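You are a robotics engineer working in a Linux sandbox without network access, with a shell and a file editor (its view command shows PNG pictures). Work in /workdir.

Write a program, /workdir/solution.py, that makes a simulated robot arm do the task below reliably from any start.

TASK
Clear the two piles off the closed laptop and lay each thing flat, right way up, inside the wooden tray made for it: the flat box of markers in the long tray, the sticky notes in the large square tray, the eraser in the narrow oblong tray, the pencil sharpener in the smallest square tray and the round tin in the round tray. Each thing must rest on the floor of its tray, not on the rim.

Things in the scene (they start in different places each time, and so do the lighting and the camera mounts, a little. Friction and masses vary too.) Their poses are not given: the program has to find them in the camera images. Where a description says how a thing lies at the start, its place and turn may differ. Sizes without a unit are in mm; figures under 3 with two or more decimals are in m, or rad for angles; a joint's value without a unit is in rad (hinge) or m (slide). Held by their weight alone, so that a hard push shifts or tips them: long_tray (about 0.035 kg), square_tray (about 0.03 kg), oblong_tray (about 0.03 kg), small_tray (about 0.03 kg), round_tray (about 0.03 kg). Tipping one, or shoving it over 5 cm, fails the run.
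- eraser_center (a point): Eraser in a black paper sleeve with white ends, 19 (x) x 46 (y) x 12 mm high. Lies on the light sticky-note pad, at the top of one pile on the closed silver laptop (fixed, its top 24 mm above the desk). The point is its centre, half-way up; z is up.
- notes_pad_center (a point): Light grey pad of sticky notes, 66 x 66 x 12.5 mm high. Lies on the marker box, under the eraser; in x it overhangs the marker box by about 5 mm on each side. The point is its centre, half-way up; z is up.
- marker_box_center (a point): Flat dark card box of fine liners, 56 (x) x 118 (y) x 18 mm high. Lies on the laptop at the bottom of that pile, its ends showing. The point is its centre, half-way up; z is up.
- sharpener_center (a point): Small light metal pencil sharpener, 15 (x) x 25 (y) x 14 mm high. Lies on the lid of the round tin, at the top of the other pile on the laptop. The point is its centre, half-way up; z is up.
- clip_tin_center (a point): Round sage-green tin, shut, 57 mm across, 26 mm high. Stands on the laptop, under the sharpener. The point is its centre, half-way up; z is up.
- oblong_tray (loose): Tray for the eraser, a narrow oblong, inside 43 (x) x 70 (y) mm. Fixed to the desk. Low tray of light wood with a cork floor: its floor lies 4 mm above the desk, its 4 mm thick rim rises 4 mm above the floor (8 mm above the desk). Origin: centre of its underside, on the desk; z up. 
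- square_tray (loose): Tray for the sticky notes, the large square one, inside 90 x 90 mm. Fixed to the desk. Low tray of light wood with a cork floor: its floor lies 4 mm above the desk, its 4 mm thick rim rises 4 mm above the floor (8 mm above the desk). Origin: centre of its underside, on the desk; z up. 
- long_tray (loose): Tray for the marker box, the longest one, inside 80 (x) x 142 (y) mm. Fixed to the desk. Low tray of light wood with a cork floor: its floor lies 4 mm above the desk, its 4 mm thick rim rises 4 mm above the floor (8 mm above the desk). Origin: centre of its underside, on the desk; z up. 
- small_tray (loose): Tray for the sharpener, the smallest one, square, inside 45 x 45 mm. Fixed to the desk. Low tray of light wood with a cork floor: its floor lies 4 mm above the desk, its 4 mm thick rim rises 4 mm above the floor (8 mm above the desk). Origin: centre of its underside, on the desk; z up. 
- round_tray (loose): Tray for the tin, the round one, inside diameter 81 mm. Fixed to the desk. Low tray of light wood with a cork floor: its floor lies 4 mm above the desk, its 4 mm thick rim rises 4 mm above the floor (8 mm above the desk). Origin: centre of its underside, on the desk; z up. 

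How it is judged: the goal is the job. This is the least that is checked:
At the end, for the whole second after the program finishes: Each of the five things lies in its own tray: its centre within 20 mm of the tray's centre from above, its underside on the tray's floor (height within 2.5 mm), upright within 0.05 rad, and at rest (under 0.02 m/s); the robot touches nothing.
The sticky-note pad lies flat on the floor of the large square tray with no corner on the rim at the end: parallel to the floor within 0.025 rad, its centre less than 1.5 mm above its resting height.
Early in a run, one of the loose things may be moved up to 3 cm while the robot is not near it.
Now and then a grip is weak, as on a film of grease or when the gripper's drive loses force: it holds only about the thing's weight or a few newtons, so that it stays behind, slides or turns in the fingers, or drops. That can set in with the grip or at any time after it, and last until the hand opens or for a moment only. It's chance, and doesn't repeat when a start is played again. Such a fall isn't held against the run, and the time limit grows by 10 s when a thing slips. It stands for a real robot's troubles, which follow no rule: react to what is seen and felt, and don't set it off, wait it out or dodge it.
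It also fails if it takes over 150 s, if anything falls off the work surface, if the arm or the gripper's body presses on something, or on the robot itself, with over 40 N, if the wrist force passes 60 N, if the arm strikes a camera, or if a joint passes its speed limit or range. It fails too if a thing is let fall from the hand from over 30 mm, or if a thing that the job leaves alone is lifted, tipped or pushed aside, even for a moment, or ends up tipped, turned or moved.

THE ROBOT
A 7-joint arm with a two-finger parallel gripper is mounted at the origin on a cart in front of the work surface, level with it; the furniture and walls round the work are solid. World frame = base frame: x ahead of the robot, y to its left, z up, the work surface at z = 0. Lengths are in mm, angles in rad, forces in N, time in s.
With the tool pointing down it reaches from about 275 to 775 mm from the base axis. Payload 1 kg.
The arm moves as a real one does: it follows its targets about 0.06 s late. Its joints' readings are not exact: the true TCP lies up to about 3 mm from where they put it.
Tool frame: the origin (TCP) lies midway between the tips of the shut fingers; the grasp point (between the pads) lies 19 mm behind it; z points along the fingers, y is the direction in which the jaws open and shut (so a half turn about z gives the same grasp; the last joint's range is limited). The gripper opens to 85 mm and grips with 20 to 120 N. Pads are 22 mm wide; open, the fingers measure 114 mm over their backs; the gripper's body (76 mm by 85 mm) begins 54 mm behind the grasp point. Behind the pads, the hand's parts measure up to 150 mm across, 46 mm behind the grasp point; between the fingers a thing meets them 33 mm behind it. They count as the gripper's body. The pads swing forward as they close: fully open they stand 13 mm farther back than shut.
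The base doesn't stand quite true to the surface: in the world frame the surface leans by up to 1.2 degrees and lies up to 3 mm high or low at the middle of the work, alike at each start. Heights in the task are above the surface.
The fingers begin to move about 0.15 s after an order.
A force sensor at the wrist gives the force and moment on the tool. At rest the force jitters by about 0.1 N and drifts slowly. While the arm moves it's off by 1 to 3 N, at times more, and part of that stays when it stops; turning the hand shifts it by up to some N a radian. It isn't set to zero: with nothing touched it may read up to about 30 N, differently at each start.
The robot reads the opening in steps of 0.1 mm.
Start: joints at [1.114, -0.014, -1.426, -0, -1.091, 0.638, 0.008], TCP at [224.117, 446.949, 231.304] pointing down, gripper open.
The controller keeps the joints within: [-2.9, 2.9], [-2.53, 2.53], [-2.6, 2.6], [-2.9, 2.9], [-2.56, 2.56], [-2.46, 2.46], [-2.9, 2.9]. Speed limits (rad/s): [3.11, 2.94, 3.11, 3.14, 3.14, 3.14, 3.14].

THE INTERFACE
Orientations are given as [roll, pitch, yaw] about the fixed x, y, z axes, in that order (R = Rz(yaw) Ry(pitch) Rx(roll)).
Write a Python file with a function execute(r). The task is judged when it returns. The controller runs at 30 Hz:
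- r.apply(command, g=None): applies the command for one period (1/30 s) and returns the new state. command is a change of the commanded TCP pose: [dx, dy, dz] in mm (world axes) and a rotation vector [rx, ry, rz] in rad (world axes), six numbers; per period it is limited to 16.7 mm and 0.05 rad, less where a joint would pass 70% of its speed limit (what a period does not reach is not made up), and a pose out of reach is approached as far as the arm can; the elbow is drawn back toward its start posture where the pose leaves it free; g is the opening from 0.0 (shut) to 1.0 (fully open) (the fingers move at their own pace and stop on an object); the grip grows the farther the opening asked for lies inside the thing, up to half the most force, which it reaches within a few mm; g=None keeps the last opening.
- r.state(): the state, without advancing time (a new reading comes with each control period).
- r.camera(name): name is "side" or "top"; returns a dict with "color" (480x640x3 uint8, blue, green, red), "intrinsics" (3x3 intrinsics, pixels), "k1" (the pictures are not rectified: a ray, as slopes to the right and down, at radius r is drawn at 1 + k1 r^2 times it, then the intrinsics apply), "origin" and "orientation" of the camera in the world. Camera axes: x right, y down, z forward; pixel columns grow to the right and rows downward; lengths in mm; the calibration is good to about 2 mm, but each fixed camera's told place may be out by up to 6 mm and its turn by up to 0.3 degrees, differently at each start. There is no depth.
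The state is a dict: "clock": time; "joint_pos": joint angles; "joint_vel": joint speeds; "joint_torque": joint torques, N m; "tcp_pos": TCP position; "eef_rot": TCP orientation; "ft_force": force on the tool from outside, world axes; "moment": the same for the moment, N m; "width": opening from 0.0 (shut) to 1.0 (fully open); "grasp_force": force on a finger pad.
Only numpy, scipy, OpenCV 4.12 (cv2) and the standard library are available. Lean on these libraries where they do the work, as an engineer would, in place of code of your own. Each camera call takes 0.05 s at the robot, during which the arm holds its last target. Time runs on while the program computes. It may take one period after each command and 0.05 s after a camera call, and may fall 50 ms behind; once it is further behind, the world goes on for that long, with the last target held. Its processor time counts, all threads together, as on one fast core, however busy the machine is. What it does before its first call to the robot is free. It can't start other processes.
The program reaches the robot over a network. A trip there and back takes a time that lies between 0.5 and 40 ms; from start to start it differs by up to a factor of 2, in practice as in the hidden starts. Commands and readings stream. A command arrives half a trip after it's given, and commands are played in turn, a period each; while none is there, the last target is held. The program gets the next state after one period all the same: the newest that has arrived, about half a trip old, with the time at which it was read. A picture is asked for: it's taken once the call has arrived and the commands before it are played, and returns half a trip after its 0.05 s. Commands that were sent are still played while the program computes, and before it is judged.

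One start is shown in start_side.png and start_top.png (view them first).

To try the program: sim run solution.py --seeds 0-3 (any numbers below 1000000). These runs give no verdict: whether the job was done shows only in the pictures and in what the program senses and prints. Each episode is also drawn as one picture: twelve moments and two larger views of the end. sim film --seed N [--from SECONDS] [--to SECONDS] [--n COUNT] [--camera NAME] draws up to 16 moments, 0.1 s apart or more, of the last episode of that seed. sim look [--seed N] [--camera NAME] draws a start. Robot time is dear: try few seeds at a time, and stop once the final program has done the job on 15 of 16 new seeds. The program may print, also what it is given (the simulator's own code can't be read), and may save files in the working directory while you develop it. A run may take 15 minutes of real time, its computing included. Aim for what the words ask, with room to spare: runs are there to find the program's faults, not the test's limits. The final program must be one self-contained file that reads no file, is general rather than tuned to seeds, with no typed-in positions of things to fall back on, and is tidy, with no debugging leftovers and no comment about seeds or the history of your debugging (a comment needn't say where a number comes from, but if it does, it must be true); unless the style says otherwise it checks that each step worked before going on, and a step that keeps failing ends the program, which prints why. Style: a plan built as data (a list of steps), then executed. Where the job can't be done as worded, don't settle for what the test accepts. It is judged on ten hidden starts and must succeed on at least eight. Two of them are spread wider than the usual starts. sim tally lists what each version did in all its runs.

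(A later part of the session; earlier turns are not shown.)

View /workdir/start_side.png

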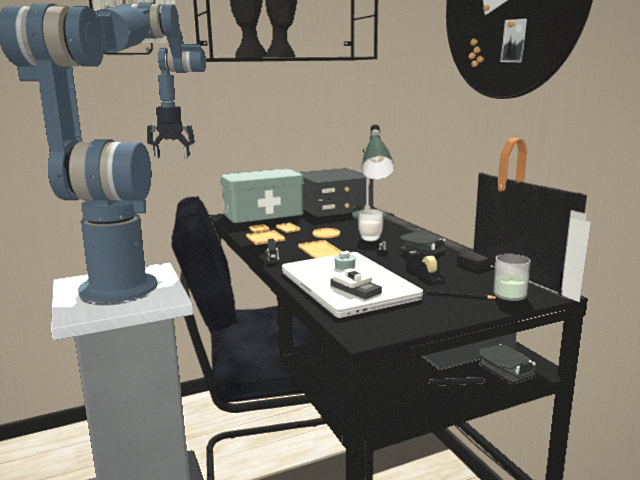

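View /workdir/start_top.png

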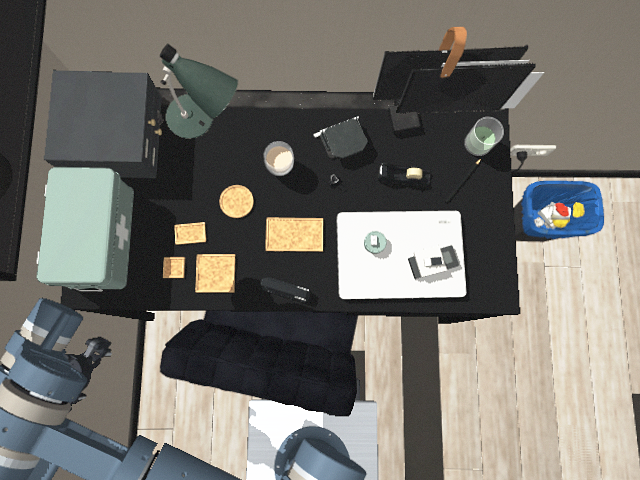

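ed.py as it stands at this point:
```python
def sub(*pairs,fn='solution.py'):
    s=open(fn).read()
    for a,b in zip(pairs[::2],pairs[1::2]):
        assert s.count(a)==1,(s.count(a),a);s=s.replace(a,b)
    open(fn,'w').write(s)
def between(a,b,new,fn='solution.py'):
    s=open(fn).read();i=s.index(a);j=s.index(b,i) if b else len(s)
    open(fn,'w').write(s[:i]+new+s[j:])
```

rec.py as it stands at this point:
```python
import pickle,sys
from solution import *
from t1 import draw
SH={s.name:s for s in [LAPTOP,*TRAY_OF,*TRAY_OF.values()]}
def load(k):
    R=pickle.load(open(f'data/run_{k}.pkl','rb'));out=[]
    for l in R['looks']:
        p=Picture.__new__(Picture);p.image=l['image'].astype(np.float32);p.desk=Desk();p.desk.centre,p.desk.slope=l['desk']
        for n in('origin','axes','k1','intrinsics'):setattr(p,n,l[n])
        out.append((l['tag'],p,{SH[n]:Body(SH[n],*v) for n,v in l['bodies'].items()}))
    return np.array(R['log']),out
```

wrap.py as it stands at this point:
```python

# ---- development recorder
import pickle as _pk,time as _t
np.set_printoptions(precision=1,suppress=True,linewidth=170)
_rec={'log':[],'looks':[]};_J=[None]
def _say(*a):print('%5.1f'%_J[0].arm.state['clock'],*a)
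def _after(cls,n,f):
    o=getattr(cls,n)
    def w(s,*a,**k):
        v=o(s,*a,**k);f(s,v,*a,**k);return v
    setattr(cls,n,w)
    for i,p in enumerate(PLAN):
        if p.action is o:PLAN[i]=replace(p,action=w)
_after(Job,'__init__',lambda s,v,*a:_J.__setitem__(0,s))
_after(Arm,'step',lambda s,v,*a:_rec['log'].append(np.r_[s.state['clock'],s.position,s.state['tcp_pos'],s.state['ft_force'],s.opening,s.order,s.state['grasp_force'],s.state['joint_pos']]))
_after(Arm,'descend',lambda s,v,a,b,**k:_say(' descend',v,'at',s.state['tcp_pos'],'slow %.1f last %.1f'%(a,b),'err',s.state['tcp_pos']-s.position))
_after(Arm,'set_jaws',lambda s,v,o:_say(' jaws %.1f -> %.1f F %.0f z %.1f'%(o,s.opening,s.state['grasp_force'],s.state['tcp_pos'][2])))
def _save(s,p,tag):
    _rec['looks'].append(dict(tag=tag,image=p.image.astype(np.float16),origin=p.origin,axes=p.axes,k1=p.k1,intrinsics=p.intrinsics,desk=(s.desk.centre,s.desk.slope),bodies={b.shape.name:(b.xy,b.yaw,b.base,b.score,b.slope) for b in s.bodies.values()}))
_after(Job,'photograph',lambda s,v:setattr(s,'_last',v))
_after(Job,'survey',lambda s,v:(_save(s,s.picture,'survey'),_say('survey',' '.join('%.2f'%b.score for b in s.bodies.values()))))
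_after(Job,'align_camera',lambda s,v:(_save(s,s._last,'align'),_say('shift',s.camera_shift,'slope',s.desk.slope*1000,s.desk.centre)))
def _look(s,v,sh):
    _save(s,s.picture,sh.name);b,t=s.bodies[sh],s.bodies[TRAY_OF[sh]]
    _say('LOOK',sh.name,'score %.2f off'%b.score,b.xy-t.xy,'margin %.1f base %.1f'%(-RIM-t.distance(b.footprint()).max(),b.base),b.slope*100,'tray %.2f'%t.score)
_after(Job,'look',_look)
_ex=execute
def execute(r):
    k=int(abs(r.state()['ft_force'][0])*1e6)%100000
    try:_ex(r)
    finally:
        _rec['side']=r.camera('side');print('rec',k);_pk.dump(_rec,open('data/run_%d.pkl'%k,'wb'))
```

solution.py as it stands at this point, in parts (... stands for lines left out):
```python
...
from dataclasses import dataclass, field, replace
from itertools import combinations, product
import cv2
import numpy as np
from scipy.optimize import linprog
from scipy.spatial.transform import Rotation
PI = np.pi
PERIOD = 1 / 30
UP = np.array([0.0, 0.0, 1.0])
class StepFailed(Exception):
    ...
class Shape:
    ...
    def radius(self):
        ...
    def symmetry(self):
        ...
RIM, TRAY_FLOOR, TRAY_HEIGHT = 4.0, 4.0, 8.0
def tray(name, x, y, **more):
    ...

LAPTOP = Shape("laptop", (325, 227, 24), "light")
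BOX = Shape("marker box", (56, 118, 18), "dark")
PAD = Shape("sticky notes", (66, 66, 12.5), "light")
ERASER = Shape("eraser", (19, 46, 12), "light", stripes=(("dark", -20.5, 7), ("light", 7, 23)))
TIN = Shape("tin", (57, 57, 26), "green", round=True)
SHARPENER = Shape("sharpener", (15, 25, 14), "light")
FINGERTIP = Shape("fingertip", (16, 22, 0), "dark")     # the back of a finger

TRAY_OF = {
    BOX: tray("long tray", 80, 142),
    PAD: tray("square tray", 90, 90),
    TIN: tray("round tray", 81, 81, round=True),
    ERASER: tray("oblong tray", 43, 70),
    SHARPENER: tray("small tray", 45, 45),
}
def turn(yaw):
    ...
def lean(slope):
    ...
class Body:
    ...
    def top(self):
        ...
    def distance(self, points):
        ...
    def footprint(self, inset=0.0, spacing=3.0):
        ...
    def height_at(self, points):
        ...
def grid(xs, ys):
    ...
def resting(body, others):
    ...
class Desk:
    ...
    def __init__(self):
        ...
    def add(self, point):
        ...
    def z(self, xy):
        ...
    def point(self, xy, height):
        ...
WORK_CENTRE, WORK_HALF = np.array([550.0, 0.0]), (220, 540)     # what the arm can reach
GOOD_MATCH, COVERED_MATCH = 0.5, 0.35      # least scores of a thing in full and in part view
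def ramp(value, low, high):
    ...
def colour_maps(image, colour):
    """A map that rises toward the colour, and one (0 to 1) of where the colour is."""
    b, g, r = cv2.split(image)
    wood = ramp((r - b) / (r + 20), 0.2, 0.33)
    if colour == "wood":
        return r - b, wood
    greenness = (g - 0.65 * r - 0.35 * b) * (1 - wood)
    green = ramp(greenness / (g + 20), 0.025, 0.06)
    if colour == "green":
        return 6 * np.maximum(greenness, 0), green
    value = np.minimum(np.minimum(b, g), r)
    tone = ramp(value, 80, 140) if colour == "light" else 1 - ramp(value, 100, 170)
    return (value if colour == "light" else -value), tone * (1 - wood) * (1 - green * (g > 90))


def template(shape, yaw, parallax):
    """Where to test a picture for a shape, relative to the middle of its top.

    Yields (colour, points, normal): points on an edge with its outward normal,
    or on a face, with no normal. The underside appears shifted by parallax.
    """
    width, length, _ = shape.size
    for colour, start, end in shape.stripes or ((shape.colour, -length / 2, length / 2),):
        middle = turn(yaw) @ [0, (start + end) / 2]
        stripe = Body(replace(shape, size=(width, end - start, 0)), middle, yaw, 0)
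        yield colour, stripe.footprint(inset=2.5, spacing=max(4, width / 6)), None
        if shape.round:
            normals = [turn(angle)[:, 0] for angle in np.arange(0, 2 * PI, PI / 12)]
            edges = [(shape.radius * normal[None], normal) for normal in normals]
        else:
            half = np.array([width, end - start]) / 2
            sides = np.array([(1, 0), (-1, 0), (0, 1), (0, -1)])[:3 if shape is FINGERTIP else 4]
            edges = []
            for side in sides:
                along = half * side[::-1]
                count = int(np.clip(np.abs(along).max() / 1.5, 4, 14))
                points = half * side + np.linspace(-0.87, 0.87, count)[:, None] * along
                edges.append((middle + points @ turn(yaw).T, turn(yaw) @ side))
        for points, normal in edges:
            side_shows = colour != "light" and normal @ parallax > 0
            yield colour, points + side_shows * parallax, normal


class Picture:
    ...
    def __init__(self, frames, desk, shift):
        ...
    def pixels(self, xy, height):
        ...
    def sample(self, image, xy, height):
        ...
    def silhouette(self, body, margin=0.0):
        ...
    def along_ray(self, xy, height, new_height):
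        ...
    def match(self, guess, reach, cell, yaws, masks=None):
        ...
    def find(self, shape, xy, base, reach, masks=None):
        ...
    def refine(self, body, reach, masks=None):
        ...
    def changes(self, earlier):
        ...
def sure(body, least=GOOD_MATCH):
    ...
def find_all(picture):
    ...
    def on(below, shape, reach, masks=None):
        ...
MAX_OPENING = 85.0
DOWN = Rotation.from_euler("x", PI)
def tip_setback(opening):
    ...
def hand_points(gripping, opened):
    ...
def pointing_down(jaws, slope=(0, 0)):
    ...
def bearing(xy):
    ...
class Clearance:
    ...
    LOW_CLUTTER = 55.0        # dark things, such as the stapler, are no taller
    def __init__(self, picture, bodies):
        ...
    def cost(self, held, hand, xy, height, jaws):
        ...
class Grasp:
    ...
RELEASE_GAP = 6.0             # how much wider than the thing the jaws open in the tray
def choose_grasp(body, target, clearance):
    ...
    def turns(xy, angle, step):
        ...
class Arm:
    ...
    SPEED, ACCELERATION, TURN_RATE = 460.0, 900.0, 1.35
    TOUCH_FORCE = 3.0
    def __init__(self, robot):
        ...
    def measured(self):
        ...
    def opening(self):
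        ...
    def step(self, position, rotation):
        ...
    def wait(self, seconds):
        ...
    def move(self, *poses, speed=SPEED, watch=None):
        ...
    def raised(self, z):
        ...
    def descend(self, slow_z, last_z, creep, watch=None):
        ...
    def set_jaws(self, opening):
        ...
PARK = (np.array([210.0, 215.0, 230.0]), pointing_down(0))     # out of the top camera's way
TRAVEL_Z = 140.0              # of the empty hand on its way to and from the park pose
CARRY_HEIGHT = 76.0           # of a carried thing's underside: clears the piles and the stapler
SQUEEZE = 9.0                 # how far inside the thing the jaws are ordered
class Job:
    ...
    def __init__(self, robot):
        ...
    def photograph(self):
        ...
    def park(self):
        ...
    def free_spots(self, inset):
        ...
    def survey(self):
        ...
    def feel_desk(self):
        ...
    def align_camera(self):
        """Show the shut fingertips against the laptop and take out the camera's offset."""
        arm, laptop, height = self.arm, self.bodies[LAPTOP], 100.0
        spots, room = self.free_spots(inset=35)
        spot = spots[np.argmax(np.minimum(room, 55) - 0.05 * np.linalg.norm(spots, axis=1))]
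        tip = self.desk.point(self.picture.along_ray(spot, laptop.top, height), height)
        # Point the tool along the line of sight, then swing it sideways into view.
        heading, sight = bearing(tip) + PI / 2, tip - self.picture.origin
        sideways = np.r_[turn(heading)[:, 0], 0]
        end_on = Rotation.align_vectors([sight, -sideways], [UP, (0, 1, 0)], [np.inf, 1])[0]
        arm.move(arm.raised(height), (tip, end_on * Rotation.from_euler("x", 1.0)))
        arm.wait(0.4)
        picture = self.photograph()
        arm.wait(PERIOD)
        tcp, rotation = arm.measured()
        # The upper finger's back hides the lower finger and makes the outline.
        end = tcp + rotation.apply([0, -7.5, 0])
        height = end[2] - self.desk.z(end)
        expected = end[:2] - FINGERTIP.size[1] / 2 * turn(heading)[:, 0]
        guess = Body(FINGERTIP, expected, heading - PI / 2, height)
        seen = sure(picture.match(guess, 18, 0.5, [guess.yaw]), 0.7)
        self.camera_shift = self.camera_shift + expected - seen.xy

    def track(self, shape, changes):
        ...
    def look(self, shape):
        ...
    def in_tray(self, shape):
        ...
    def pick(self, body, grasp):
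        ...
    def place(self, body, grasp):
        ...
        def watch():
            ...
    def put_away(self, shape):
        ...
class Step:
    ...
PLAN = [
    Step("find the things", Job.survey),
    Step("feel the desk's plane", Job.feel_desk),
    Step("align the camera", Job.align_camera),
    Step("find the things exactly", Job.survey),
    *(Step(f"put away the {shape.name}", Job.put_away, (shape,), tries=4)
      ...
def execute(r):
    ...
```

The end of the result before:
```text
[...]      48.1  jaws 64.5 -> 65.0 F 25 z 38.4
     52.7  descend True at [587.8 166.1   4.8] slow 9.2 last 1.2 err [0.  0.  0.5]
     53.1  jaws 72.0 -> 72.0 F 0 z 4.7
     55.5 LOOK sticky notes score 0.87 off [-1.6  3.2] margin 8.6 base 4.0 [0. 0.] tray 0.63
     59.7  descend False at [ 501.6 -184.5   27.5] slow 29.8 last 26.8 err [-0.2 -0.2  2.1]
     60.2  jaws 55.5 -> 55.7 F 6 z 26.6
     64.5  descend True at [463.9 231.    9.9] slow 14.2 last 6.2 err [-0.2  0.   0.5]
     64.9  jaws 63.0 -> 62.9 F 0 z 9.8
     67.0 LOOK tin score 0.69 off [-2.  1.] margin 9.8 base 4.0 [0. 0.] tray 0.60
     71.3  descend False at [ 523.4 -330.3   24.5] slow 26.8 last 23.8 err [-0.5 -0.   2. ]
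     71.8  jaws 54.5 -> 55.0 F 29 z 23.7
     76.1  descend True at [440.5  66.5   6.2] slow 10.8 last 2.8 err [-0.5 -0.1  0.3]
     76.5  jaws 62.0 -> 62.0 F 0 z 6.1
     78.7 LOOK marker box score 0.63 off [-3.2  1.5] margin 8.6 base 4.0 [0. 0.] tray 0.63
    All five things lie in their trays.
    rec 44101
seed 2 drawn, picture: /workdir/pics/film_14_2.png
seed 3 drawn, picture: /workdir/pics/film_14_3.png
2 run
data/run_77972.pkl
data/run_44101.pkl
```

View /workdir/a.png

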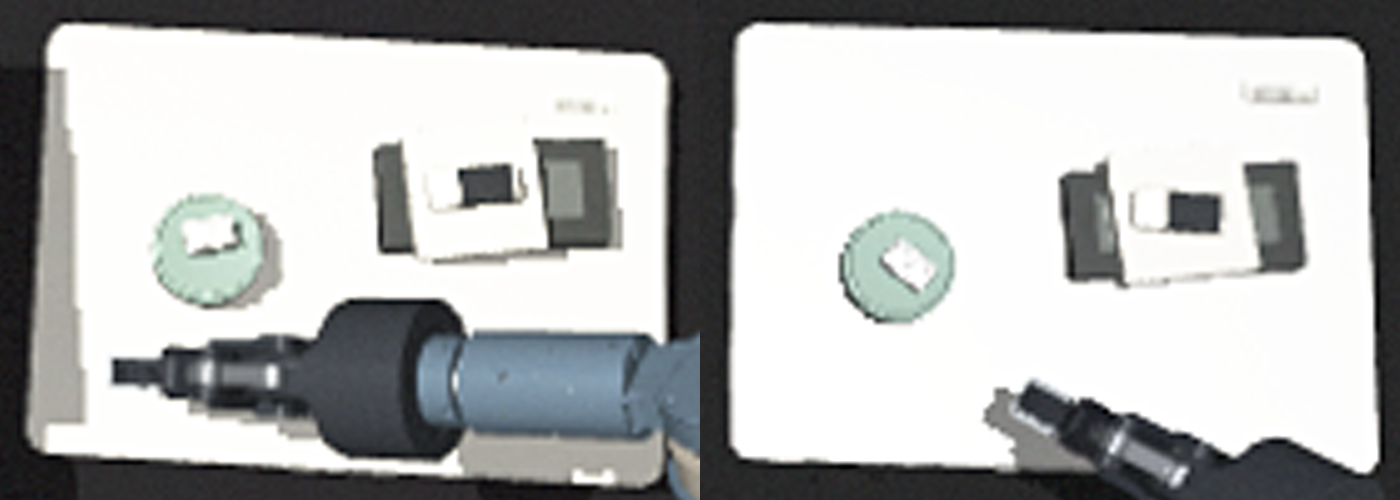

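```bash
cd /workdir; python3 - <<'E'
from ed import *
sub("(16, 22, 0)","(14, 22, 0)","[0, -7.5, 0]","[0, -4, -2]","# The upper finger's back hides the lower finger and makes the outline.","# What shows is the upper finger's dark back, which ends just short of the TCP.")
sub("_ex=execute","""def _pl(s,b,g):
    n=len(_rec['log']);_rec.setdefault('grasps',[]).append((b.shape.name,g.pick,g.pick_jaws,g.place,g.place_jaws,b.xy,s.bodies[TRAY_OF[b.shape]].xy))
    try:_place(s,b,g)
    finally:
        L=np.array(_rec['log'][n:]);_say('GRASP w',g.width,'open',g.opening,'jaws %.2f %.2f'%(g.pick_jaws,g.place_jaws),'nudge',g.place-s.bodies[TRAY_OF[b.shape]].xy,'F',L[8:-8:12,12].round().astype(int))
_place=Job.place;Job.place=_pl
_ex=execute""",fn='wrap.py')
E
cat > go.sh <<'E'
cat solution.py wrap.py $2 > dev.py; sim run dev.py --seeds $1 > out_$1.txt; grep -vE '  jaws |descend|survey|drawn|printed' out_$1.txt | sed 's/(forces smoothed.*limit)//'
E
sh go.sh 4-11
```

```text
seed 4: ran (78.88 s, 2.67 s of it while the program computed)
  peaks : {'wrist_N': 18.24, 'joint_speed': 0.65}
     16.1 shift [ 5.5 -2.5] slope [7.1 6.6] [ 489.8 -143.    -0.5]
     28.0 GRASP w 46 open 76 jaws -1.35 -1.57 nudge [0. 0.] F [61 61 61 61 61 61 61 61 61 61 61]
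     30.4 LOOK eraser score 0.78 off [0. 0.] margin 11.7 base 4.0 [ 0. -0.] tray 0.71
     40.0 GRASP w 15 open 45 jaws -2.53 -1.61 nudge [0. 0.] F [60 60 60 60 60 60 60 60 60 60]
     42.5 LOOK sharpener score 0.88 off [ 1.5 -0.5] margin 8.4 base 4.0 [-0.  0.] tray 0.78
     51.1 GRASP w 66 open 85.0 jaws 0.06 -0.09 nudge [0. 0.] F [66 66 66 66 66 66 66 66 66 66]
     53.3 LOOK sticky notes score 0.88 off [0.  2.3] margin 9.7 base 4.0 [0. 0.] tray 0.59
     62.6 GRASP w 57 open 85.0 jaws 0.00 -0.00 nudge [0. 0.] F [63 63 63 63 63 63 63 63 63 63]
     65.1 LOOK tin score 0.70 off [-3.  0.] margin 9.0 base 4.0 [0. 0.] tray 0.60
     74.5 GRASP w 56 open 85.0 jaws 0.10 -0.10 nudge [0. 0.] F [64 64 64 64 64 64 64 64 64 64 64 65]
     77.0 LOOK marker box score 0.64 off [ 0.  -0.9] margin 10.8 base 4.0 [0. 0.] tray 0.59
    All five things lie in their trays.
    rec 63539
seed 5: ran (88.71 s, 2.88 s of it while the program computed)
  peaks : {'wrist_N': 19.42, 'joint_speed': 0.63}
     16.2 shift [ 0.5 -0.5] slope [6.9 6.7] [ 572.6 -197.2   -0.3]
     29.5 GRASP w 19 open 49 jaws -0.24 -0.06 nudge [0. 0.] F [58 58 58 58 58 58 58 58 58 58 58 58 58 59]
     31.8 LOOK eraser score 0.80 off [ 0.1 -0.5] margin 11.3 base 4.0 [0. 0.] tray 0.72
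     41.0 GRASP w 15 open 45 jaws -1.43 -1.50 nudge [0. 0.] F [59 59 59 59 59 59 59 59 59 59 59]
     43.6 LOOK sharpener score 0.85 off [-0.5  0. ] margin 8.9 base 4.0 [-0.  0.] tray 0.78
     53.2 GRASP w 66 open 85.0 jaws -0.21 -0.11 nudge [0. 0.] F [66 66 66 66 66 66 66 66 66 66 66 67]
     55.7 LOOK sticky notes score 0.86 off [-1.1 -0.5] margin 10.6 base 4.0 [0. 0.] tray 0.59
     64.4 GRASP w 57 open 85.0 jaws 0.00 -0.00 nudge [0. 0.] F [63 63 63 63 63 63 63 63 63]
     66.8 LOOK tin score 0.70 off [-3.5  0. ] margin 8.5 base 4.0 [0. 0.] tray 0.64
     72.0 GRASP w 56 open 85.0 jaws -0.14 -0.06 nudge [0. 0.] F []
     74.7 LOOK marker box score 0.81 off [ -16.1 -520.9] margin -511.1 base 24.0 [0. 0.] tray 0.84
    put away the marker box: the marker box is not between the fingers
     84.7 GRASP w 56 open 85.0 jaws -0.15 -0.06 nudge [0. 0.] F [64 64 64 64 64 64 64 64 64 64 64 64]
     87.0 LOOK marker box score 0.69 off [-1.5 -0.7] margin 9.8 base 4.0 [0. 0.] tray 0.65
    All five things lie in their trays.
    rec 17510
seed 6: ran (80.79 s, 2.83 s of it while the program computed)
  peaks : {'wrist_N': 19.98, 'joint_speed': 0.71}
     16.7 shift [-2.5  2. ] slope [7.1 6.5] [ 549.  -320.1   -1.2]
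     28.1 GRASP w 46 open 76 jaws -1.37 -1.49 nudge [0. 0.] F [61 61 61 61 61 61 61 61 61]
     30.7 LOOK eraser score 0.81 off [-1.5  2.5] margin 8.9 base 4.0 [0. 0.] tray 0.68
     40.7 GRASP w 15 open 45 jaws -1.57 -1.53 nudge [0. 0.] F [61 61 61 61 61 61 61 61 61 61 61 61 62]
     43.1 LOOK sharpener score 0.87 off [-3.5  1. ] margin 6.5 base 4.0 [-0.  0.] tray 0.75
     51.9 GRASP w 66 open 85.0 jaws 0.23 -0.04 nudge [0. 0.] F [66 66 66 66 66 66 66 66 66 66]
     54.3 LOOK sticky notes score 0.87 off [-2.1  2.5] margin 9.6 base 4.0 [ 0. -0.] tray 0.60
     65.7 GRASP w 57 open 85.0 jaws 0.26 0.26 nudge [0. 0.] F [63 63 63 63 63 63 63 63 63 63 63 63 63 63 63]
     68.0 LOOK tin score 0.69 off [-6.  3.] margin 5.4 base 4.0 [0. 0.] tray 0.57
     76.7 GRASP w 56 open 85.0 jaws 0.13 -0.04 nudge [0. 0.] F [64 64 64 64 64 64 64 64 64 65]
     79.0 LOOK marker box score 0.61 off [-3.4  1.4] margin 8.1 base 4.0 [0. 0.] tray 0.59
    All five things lie in their trays.
    rec 43680
seed 7: ran (82.15 s, 2.79 s of it while the program computed)
  peaks : {'wrist_N': 17.84, 'joint_speed': 0.67}
     16.7 shift [-3.  -0.5] slope [7.  6.7] [ 540.9 -265.8   -0.9]
     29.3 GRASP w 19 open 49 jaws -0.15 -0.04 nudge [0. 0.] F [59 59 59 59 59 59 59 59 59 59 59 60]
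     31.4 LOOK eraser score 0.82 off [-3.   1.5] margin 8.0 base 4.0 [0. 0.] tray 0.74
     41.7 GRASP w 15 open 45 jaws -1.53 0.00 nudge [0. 0.] F [59 59 59 59 59 59 59 59 59 59 59 59 59]
     44.2 LOOK sharpener score 0.86 off [-4.  1.] margin 8.7 base 4.0 [0. 0.] tray 0.77
     53.5 GRASP w 66 open 85.0 jaws -0.14 0.07 nudge [0. 0.] F [66 21 21 21 21 21 21 21 21 21 21]
     56.0 LOOK sticky notes score 0.87 off [-2.1  0. ] margin 9.5 base 4.0 [0. 0.] tray 0.59
     64.8 GRASP w 57 open 85.0 jaws 0.52 0.79 nudge [0. 0.] F [63 63 63 63 63 63 63 11 63]
     67.3 LOOK tin score 0.70 off [-2.  2.] margin 9.2 base 4.0 [0. 0.] tray 0.62
     77.9 GRASP w 56 open 85.0 jaws -0.18 -0.06 nudge [0. 0.] F [64 64 64 64 64 64 64 64 64 64 64 64 64 65]
     80.3 LOOK marker box score 0.65 off [-2.8  1.5] margin 9.1 base 4.0 [0. 0.] tray 0.64
    All five things lie in their trays.
    rec 70475
seed 8: ran (82.79 s, 2.82 s of it while the program computed)
  peaks : {'wrist_N': 18.61, 'joint_speed': 0.7}
     16.7 shift [-0.5  2. ] slope [6.9 6.6] [ 481.3 -378.4   -2.1]
     29.1 GRASP w 19 open 49 jaws -0.35 -0.06 nudge [0. 0.] F [59 59 59 59 59 59 59 59 59 59 59]
     31.7 LOOK eraser score 0.79 off [-1.   3.6] margin 8.4 base 4.0 [0. 0.] tray 0.72
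     41.7 GRASP w 15 open 45 jaws -0.71 -0.02 nudge [0. 0.] F [59 59 59 59 59 59 59 59 59 59 59 59]
     44.1 LOOK sharpener score 0.86 off [-2.5  1. ] margin 8.9 base 4.0 [0. 0.] tray 0.78
     53.6 GRASP w 66 open 85.0 jaws -0.25 -0.04 nudge [0. 0.] F [66 66 66 66 66 66 66 66 66 66 66 67]
     55.8 LOOK sticky notes score 0.86 off [-1.6  2.4] margin 9.6 base 4.0 [ 0. -0.] tray 0.60
     67.4 GRASP w 57 open 85.0 jaws 0.00 -0.00 nudge [0. 0.] F [63 63 63 63 63 63 63 63 63 63 63 63 63 63 63]
     69.7 LOOK tin score 0.68 off [-2.5  4.5] margin 7.2 base 4.0 [0. 0.] tray 0.61
     78.5 GRASP w 56 open 85.0 jaws -0.17 0.06 nudge [0. 0.] F [64 64 64 64 64 64 64 64 64 66]
     80.9 LOOK marker box score 0.66 off [-2.8  0.7] margin 9.2 base 4.0 [0. 0.] tray 0.64
    All five things lie in their trays.
    rec 3194
seed 9: ran (79.56 s, 2.79 s of it while the program computed)
  peaks : {'wrist_N': 19.34, 'joint_speed': 0.71}
     16.3 shift [-7. -3.] slope [6.9 6.7] [ 564.6 -232.6   -0.5]
     27.8 GRASP w 19 open 49 jaws -0.46 -0.10 nudge [0. 0.] F [59 59 59 59 59 59 59 59 59]
     30.2 LOOK eraser score 0.81 off [1.6 0. ] margin 9.5 base 4.0 [0. 0.] tray 0.76
     40.1 GRASP w 15 open 45 jaws -1.08 -1.51 nudge [0. 0.] F [59 59 59 59 59 59 22 22 22 22 22 22]
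     42.5 LOOK sharpener score 0.86 off [-0.5  0. ] margin 9.4 base 4.0 [-0.  0.] tray 0.79
     50.8 GRASP w 66 open 85.0 jaws -0.32 0.10 nudge [0. 0.] F [66 66 66 66 66 66 66 66 66]
     53.0 LOOK sticky notes score 0.87 off [-0.5  0. ] margin 11.5 base 4.0 [0. 0.] tray 0.59
     63.4 GRASP w 57 open 85.0 jaws 0.00 -0.00 nudge [0. 0.] F [63 63 63 63 63 63 63 63 63 63 63 63 64]
     65.7 LOOK tin score 0.69 off [-0.5  0. ] margin 11.5 base 4.0 [0. 0.] tray 0.62
     75.2 GRASP w 56 open 85.0 jaws -0.21 0.06 nudge [0. 0.] F [64 64 64 64 64 64 64 64 64 64 64 65]
     77.7 LOOK marker box score 0.68 off [-0.6 -0.6] margin 11.3 base 4.0 [0. 0.] tray 0.64
    All five things lie in their trays.
    rec 50746
seed 10: ran (82.12 s, 2.52 s of it while the program computed)
  peaks : {'wrist_N': 18.21, 'joint_speed': 0.67}
     16.6 shift [-1.5 -3.5] slope [7.  6.7] [ 532.4 -252.7   -0.9]
     30.2 GRASP w 19 open 49 jaws -0.15 -0.04 nudge [0. 0.] F [59 59 59 59 59 59 59 59 59 59 59 59 59 59]
     32.4 LOOK eraser score 0.78 off [-2.1  1.5] margin 9.3 base 4.0 [0. 0.] tray 0.72
     41.6 GRASP w 15 open 45 jaws -2.11 -1.45 nudge [0. 0.] F [59 59 59 59 59 59 59 59 59 59]
     44.0 LOOK sharpener score 0.86 off [-0.5  0.5] margin 9.1 base 4.0 [-0.  0.] tray 0.79
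     54.1 GRASP w 66 open 85.0 jaws -0.06 0.09 nudge [0. 0.] F [66 66 66 66 66 66  2 65 65 65 65 65 66]
     56.6 LOOK sticky notes score 0.86 off [-1.2  1.7] margin 9.7 base 4.0 [0. 0.] tray 0.63
     66.5 GRASP w 57 open 85.0 jaws 0.00 -0.00 nudge [0. 0.] F [63 63 63 63 63 63 63 63 63 63 63 64]
     68.7 LOOK tin score 0.69 off [-2. -1.] margin 9.8 base 4.0 [0. 0.] tray 0.62
     78.0 GRASP w 56 open 85.0 jaws 0.00 -0.09 nudge [0. 0.] F [63 63 63 63 63 63 63 63 63 63]
     80.5 LOOK marker box score 0.68 off [-3.7  0.9] margin 7.6 base 4.0 [0. 0.] tray 0.63
    All five things lie in their trays.
    rec 40245
seed 11: ran (82.38 s, 2.77 s of it while the program computed)
  peaks : {'wrist_N': 18.52, 'joint_speed': 0.67}
     16.3 shift [7.  0.5] slope [6.8 6.7] [ 556.5 -335.2   -1.3]
     28.8 GRASP w 19 open 49 jaws -0.11 0.00 nudge [0. 0.] F [59 59 59 59 59 59 59 59 59 59 59 59]
     31.3 LOOK eraser score 0.76 off [-5.1  1.5] margin 5.0 base 4.0 [0. 0.] tray 0.72
     42.6 GRASP w 15 open 45 jaws -0.96 0.07 nudge [0. 0.] F [60 60 60 60 60 60 60 60 60 60 60 60 60 60 60]
     44.9 LOOK sharpener score 0.83 off [-2.5 -2. ] margin 8.0 base 4.0 [0. 0.] tray 0.76
     53.3 GRASP w 66 open 85.0 jaws -0.03 -0.09 nudge [0. 0.] F [66 66 66 66 66 66 66 66 66]
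     55.9 LOOK sticky notes score 0.88 off [-2.1  0.5] margin 9.9 base 4.0 [0. 0.] tray 0.59
     66.6 GRASP w 57 open 85.0 jaws 0.00 -0.00 nudge [0. 0.] F [63 63 63 63 63 63 63 63 63 63 63 63 63]
     69.2 LOOK tin score 0.68 off [-2.  1.] margin 9.8 base 4.0 [0. 0.] tray 0.60
     78.2 GRASP w 56 open 85.0 jaws 0.00 -0.11 nudge [0. 0.] F [64 64 64 64 64 64 64 64 64 64]
     80.5 LOOK marker box score 0.57 off [-3.3  1.4] margin 7.6 base 4.0 [0. 0.] tray 0.61
    All five things lie in their trays.
    rec 42901
8 run
```

```bash
cd /workdir; python3 - <<'E'
from ed import *
between("    value = np.minimum(np.minimum(b, g), r)","def template",'''    least, most = cv2.min(cv2.min(b, g), r), cv2.max(cv2.max(b, g), r)
    grey = (1 - wood) * (1 - green * (g > 90))
    if colour == "light":
        return least, grey * ramp(least, 80, 140)
    return -most, grey * (1 - ramp(least, 100, 170))


''')
E
cat > drop.py <<'E'

# ---- staged drops (test only)
_ex2=execute
def execute(r):
    rng=np.random.default_rng(int(abs(r.state()['ft_force'][0])*1e6))
    todo=set(rng.choice([s.name for s in TRAY_OF],3,replace=False));st={'n':None}
    class R:
        state=staticmethod(r.state);camera=staticmethod(r.camera)
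        def apply(s,c,g=None):
            if st['n'] is not None:
                if np.linalg.norm(_J[0].arm.position[:2]-st['p'])>st['d']:
                    st['n']+=1;g=g+12/85
                    if st['n']==1:_say('DROP at',_J[0].arm.position)
                    if st['n']>9:st['n']=None
            return r.apply(c,g)
    p0=Job.place
    def pl(s,b,g):
        if b.shape.name in todo:
            todo.remove(b.shape.name);st.update(n=0,p=g.pick,d=rng.uniform(0,1)**2*.9*np.linalg.norm(g.pick-g.place))
        p0(s,b,g)
    Job.place=pl
    _ex2(R())
E
cp $(ls pics/film_*_6.png|tail -1) b.png; sh go.sh 12-15 drop.py | cut -c1-130 | grep -v GRASP
cat > v6.py <<'E'
from rec import *
T=[]
for k in sys.argv[1:]:
    L,O=load(k)
    for i,(tag,p,B) in enumerate(O):
      if tag in SH and ((i+1<len(O) and O[i+1][0]==tag) or i==len(O)-1) and O[i-2][0]!=tag:
        im,P=draw(p,{0:B[SH[tag]]},2);t=cv2.getRectSubPix(im,(800,300),tuple(P(np.array([540,0.]),0)));cv2.putText(t,f'{k} {i} {tag} {B[SH[tag]].score:.2f}',(5,15),0,.5,(0,255,255));T.append(t)
T+=[T[0]*0]*(len(T)%2)
cv2.imwrite('a.png',np.vstack([np.hstack(T[i:i+2]) for i in range(0,len(T),2)]))
E
python3 v6.py $(grep ' rec ' out_12-15.txt | awk '{print $2}')
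```

View /workdir/b.png

View /workdir/a.png

```text
seed 12: ran (73.52 s, 2.39 s of it while the program computed)
  peaks : {'wrist_N': 19.44, 'joint_speed': 0.64}
     16.1 shift [-0.5 -4.5] slope [6.9 6.5] [ 511.6 -290.3   -1.3]
     30.9 LOOK eraser score 0.85 off [1.5 1. ] margin 9.0 base 4.0 [0. 0.] tray 0.75
     36.6 DROP at [ 548.5 -309.2  141.8]
     38.6 LOOK sharpener score 0.83 off [ -70.3 -668.4] margin -661.8 base 50.0 [0. 0.] tray 0.84
    put away the sharpener: the sharpener is not between the fingers
     51.6 LOOK sharpener score 0.84 off [-1. -1.] margin 8.7 base 4.0 [0. 0.] tray 0.78
     63.0 LOOK sticky notes score 0.86 off [2.1 1.9] margin 9.5 base 4.0 [0. 0.] tray 0.61
     68.8 DROP at [ 552.5 -290.8   78.5]
     71.8 LOOK tin score 0.49 off [  75.1 -519.4] margin -512.5 base 24.0 [0. 0.] tray 0.85
    put away the tin: the tin is not between the fingers
    put away the tin: the tin is not to be seen (match 0.49)
    put away the tin: the tin is not to be seen (match 0.49)
    put away the tin: the tin is not to be seen (match 0.49)
    Stopped: could not put away the tin in 4 tries.
    rec 99099
seed 13: ran (105.34 s, 3.77 s of it while the program computed)
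  peaks : {'wrist_N': 35.02, 'joint_speed': 0.64}
     16.3 shift [-5.  -2.5] slope [6.9 6.7] [ 520.6 -310.6   -1.4]
     25.2 DROP at [ 570.2 -125.1   80.9]
     28.0 LOOK eraser score 0.83 off [  -5.2 -435.2] margin -423.8 base 6.2 [-9.8 -6.2] tray 0.85
    put away the eraser: the eraser is not between the fingers
     40.1 LOOK eraser score 0.83 off [1.1 1.6] margin 10.3 base 4.0 [0. 0.] tray 0.73
     51.0 LOOK sharpener score 0.87 off [-0.5  2. ] margin 9.4 base 4.0 [-0.  0.] tray 0.80
     63.2 LOOK sticky notes score 0.87 off [-2.1  2.2] margin 9.3 base 4.0 [0. 0.] tray 0.63
     68.6 DROP at [ 568.3 -185.7   79.3]
     71.6 LOOK tin score 0.74 off [ 18.4 -84.7] margin -74.2 base 24.0 [0. 0.] tray 0.85
    put away the tin: the tin is not between the fingers
     82.6 LOOK tin score 0.71 off [-1.5  1.5] margin 9.9 base 4.0 [0. 0.] tray 0.60
     88.1 DROP at [ 565.1 -330.1   76.1]
     91.2 LOOK marker box score 0.74 off [ -30.1 -478.5] margin -470.3 base 24.0 [0. 0.] tray 0.84
    put away the marker box: the marker box is not between the fingers
    103.7 LOOK marker box score 0.80 off [-0.7  1.5] margin 10.2 base 4.0 [0. 0.] tray 0.62
    All five things lie in their trays.
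    rec 75332
seed 14: ran (79.36 s, 2.48 s of it while the program computed)
  peaks : {'wrist_N': 18.8, 'joint_speed': 0.71}
     16.2 shift [-0.5 -6.5] slope [7.  6.5] [ 484.  -245.1   -1.2]
     30.5 LOOK eraser score 0.88 off [-0.4  2.5] margin 9.3 base 4.0 [0. 0.] tray 0.73
     41.7 LOOK sharpener score 0.87 off [-3.  2.] margin 6.7 base 4.0 [-0.  0.] tray 0.79
     47.0 DROP at [ 538.5 -305.1   72.8]
     50.1 LOOK sticky notes score 0.74 off [-124.  -622.3] margin -618.4 base 0.0 [0. 0.] tray 0.84
    put away the sticky notes: the sticky notes is not between the fingers
     59.2 LOOK sticky notes score 0.73 off [-123.  -622.8] margin -618.7 base 0.0 [0. 0.] tray 0.84
    put away the sticky notes: the sticky notes is not between the fingers
     68.4 LOOK sticky notes score 0.73 off [-123.  -622.8] margin -618.7 base 0.0 [0. 0.] tray 0.84
    put away the sticky notes: the sticky notes is not between the fingers
     77.6 LOOK sticky notes score 0.73 off [-123.  -622.8] margin -618.7 base 0.0 [0. 0.] tray 0.84
    put away the sticky notes: the sticky notes is not between the fingers
    Stopped: could not put away the sticky notes in 4 tries.
    rec 29900
seed 15: ran (101.54 s, 3.23 s of it while the program computed)
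  peaks : {'wrist_N': 18.49, 'joint_speed': 0.69}
     15.9 shift [-1. -3.] slope [6.9 6.6] [ 556.9 -177.1   -0.2]
     30.4 LOOK eraser score 0.86 off [1.1 1. ] margin 10.8 base 4.0 [0. 0.] tray 0.72
     35.1 DROP at [ 505.  -148.8   78.3]
     38.0 LOOK sharpener score 0.81 off [ -85.8 -164.3] margin -167.1 base 50.0 [ 0. -0.] tray 0.83
    put away the sharpener: the sharpener is not between the fingers
     48.7 LOOK sharpener score 0.85 off [-3.   0.5] margin 8.9 base 4.0 [0. 0.] tray 0.76
     55.6 DROP at [478.6 219.4  75.8]
     58.3 LOOK sticky notes score 0.89 off [  3.3 -83.4] margin -71.4 base 4.7 [ -0.9 -15.3] tray 0.73
    put away the sticky notes: the sticky notes is not between the fingers
     68.2 LOOK sticky notes score 0.87 off [-2.7  0.5] margin 8.8 base 4.0 [0. 0.] tray 0.57
     74.0 DROP at [591.   23.1  80.8]
     76.9 LOOK tin score 0.73 off [ 35.  -64.3] margin -61.0 base 0.0 [0. 0.] tray 0.82
    put away the tin: the tin is not between the fingers
     87.9 LOOK tin score 0.68 off [-2.7  0.1] margin 9.3 base 4.0 [0. 0.] tray 0.60
     99.9 LOOK marker box score 0.80 off [-2.8  2.4] margin 8.2 base 4.0 [0. 0.] tray 0.61
    All five things lie in their trays.
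    rec 11566
4 run
```

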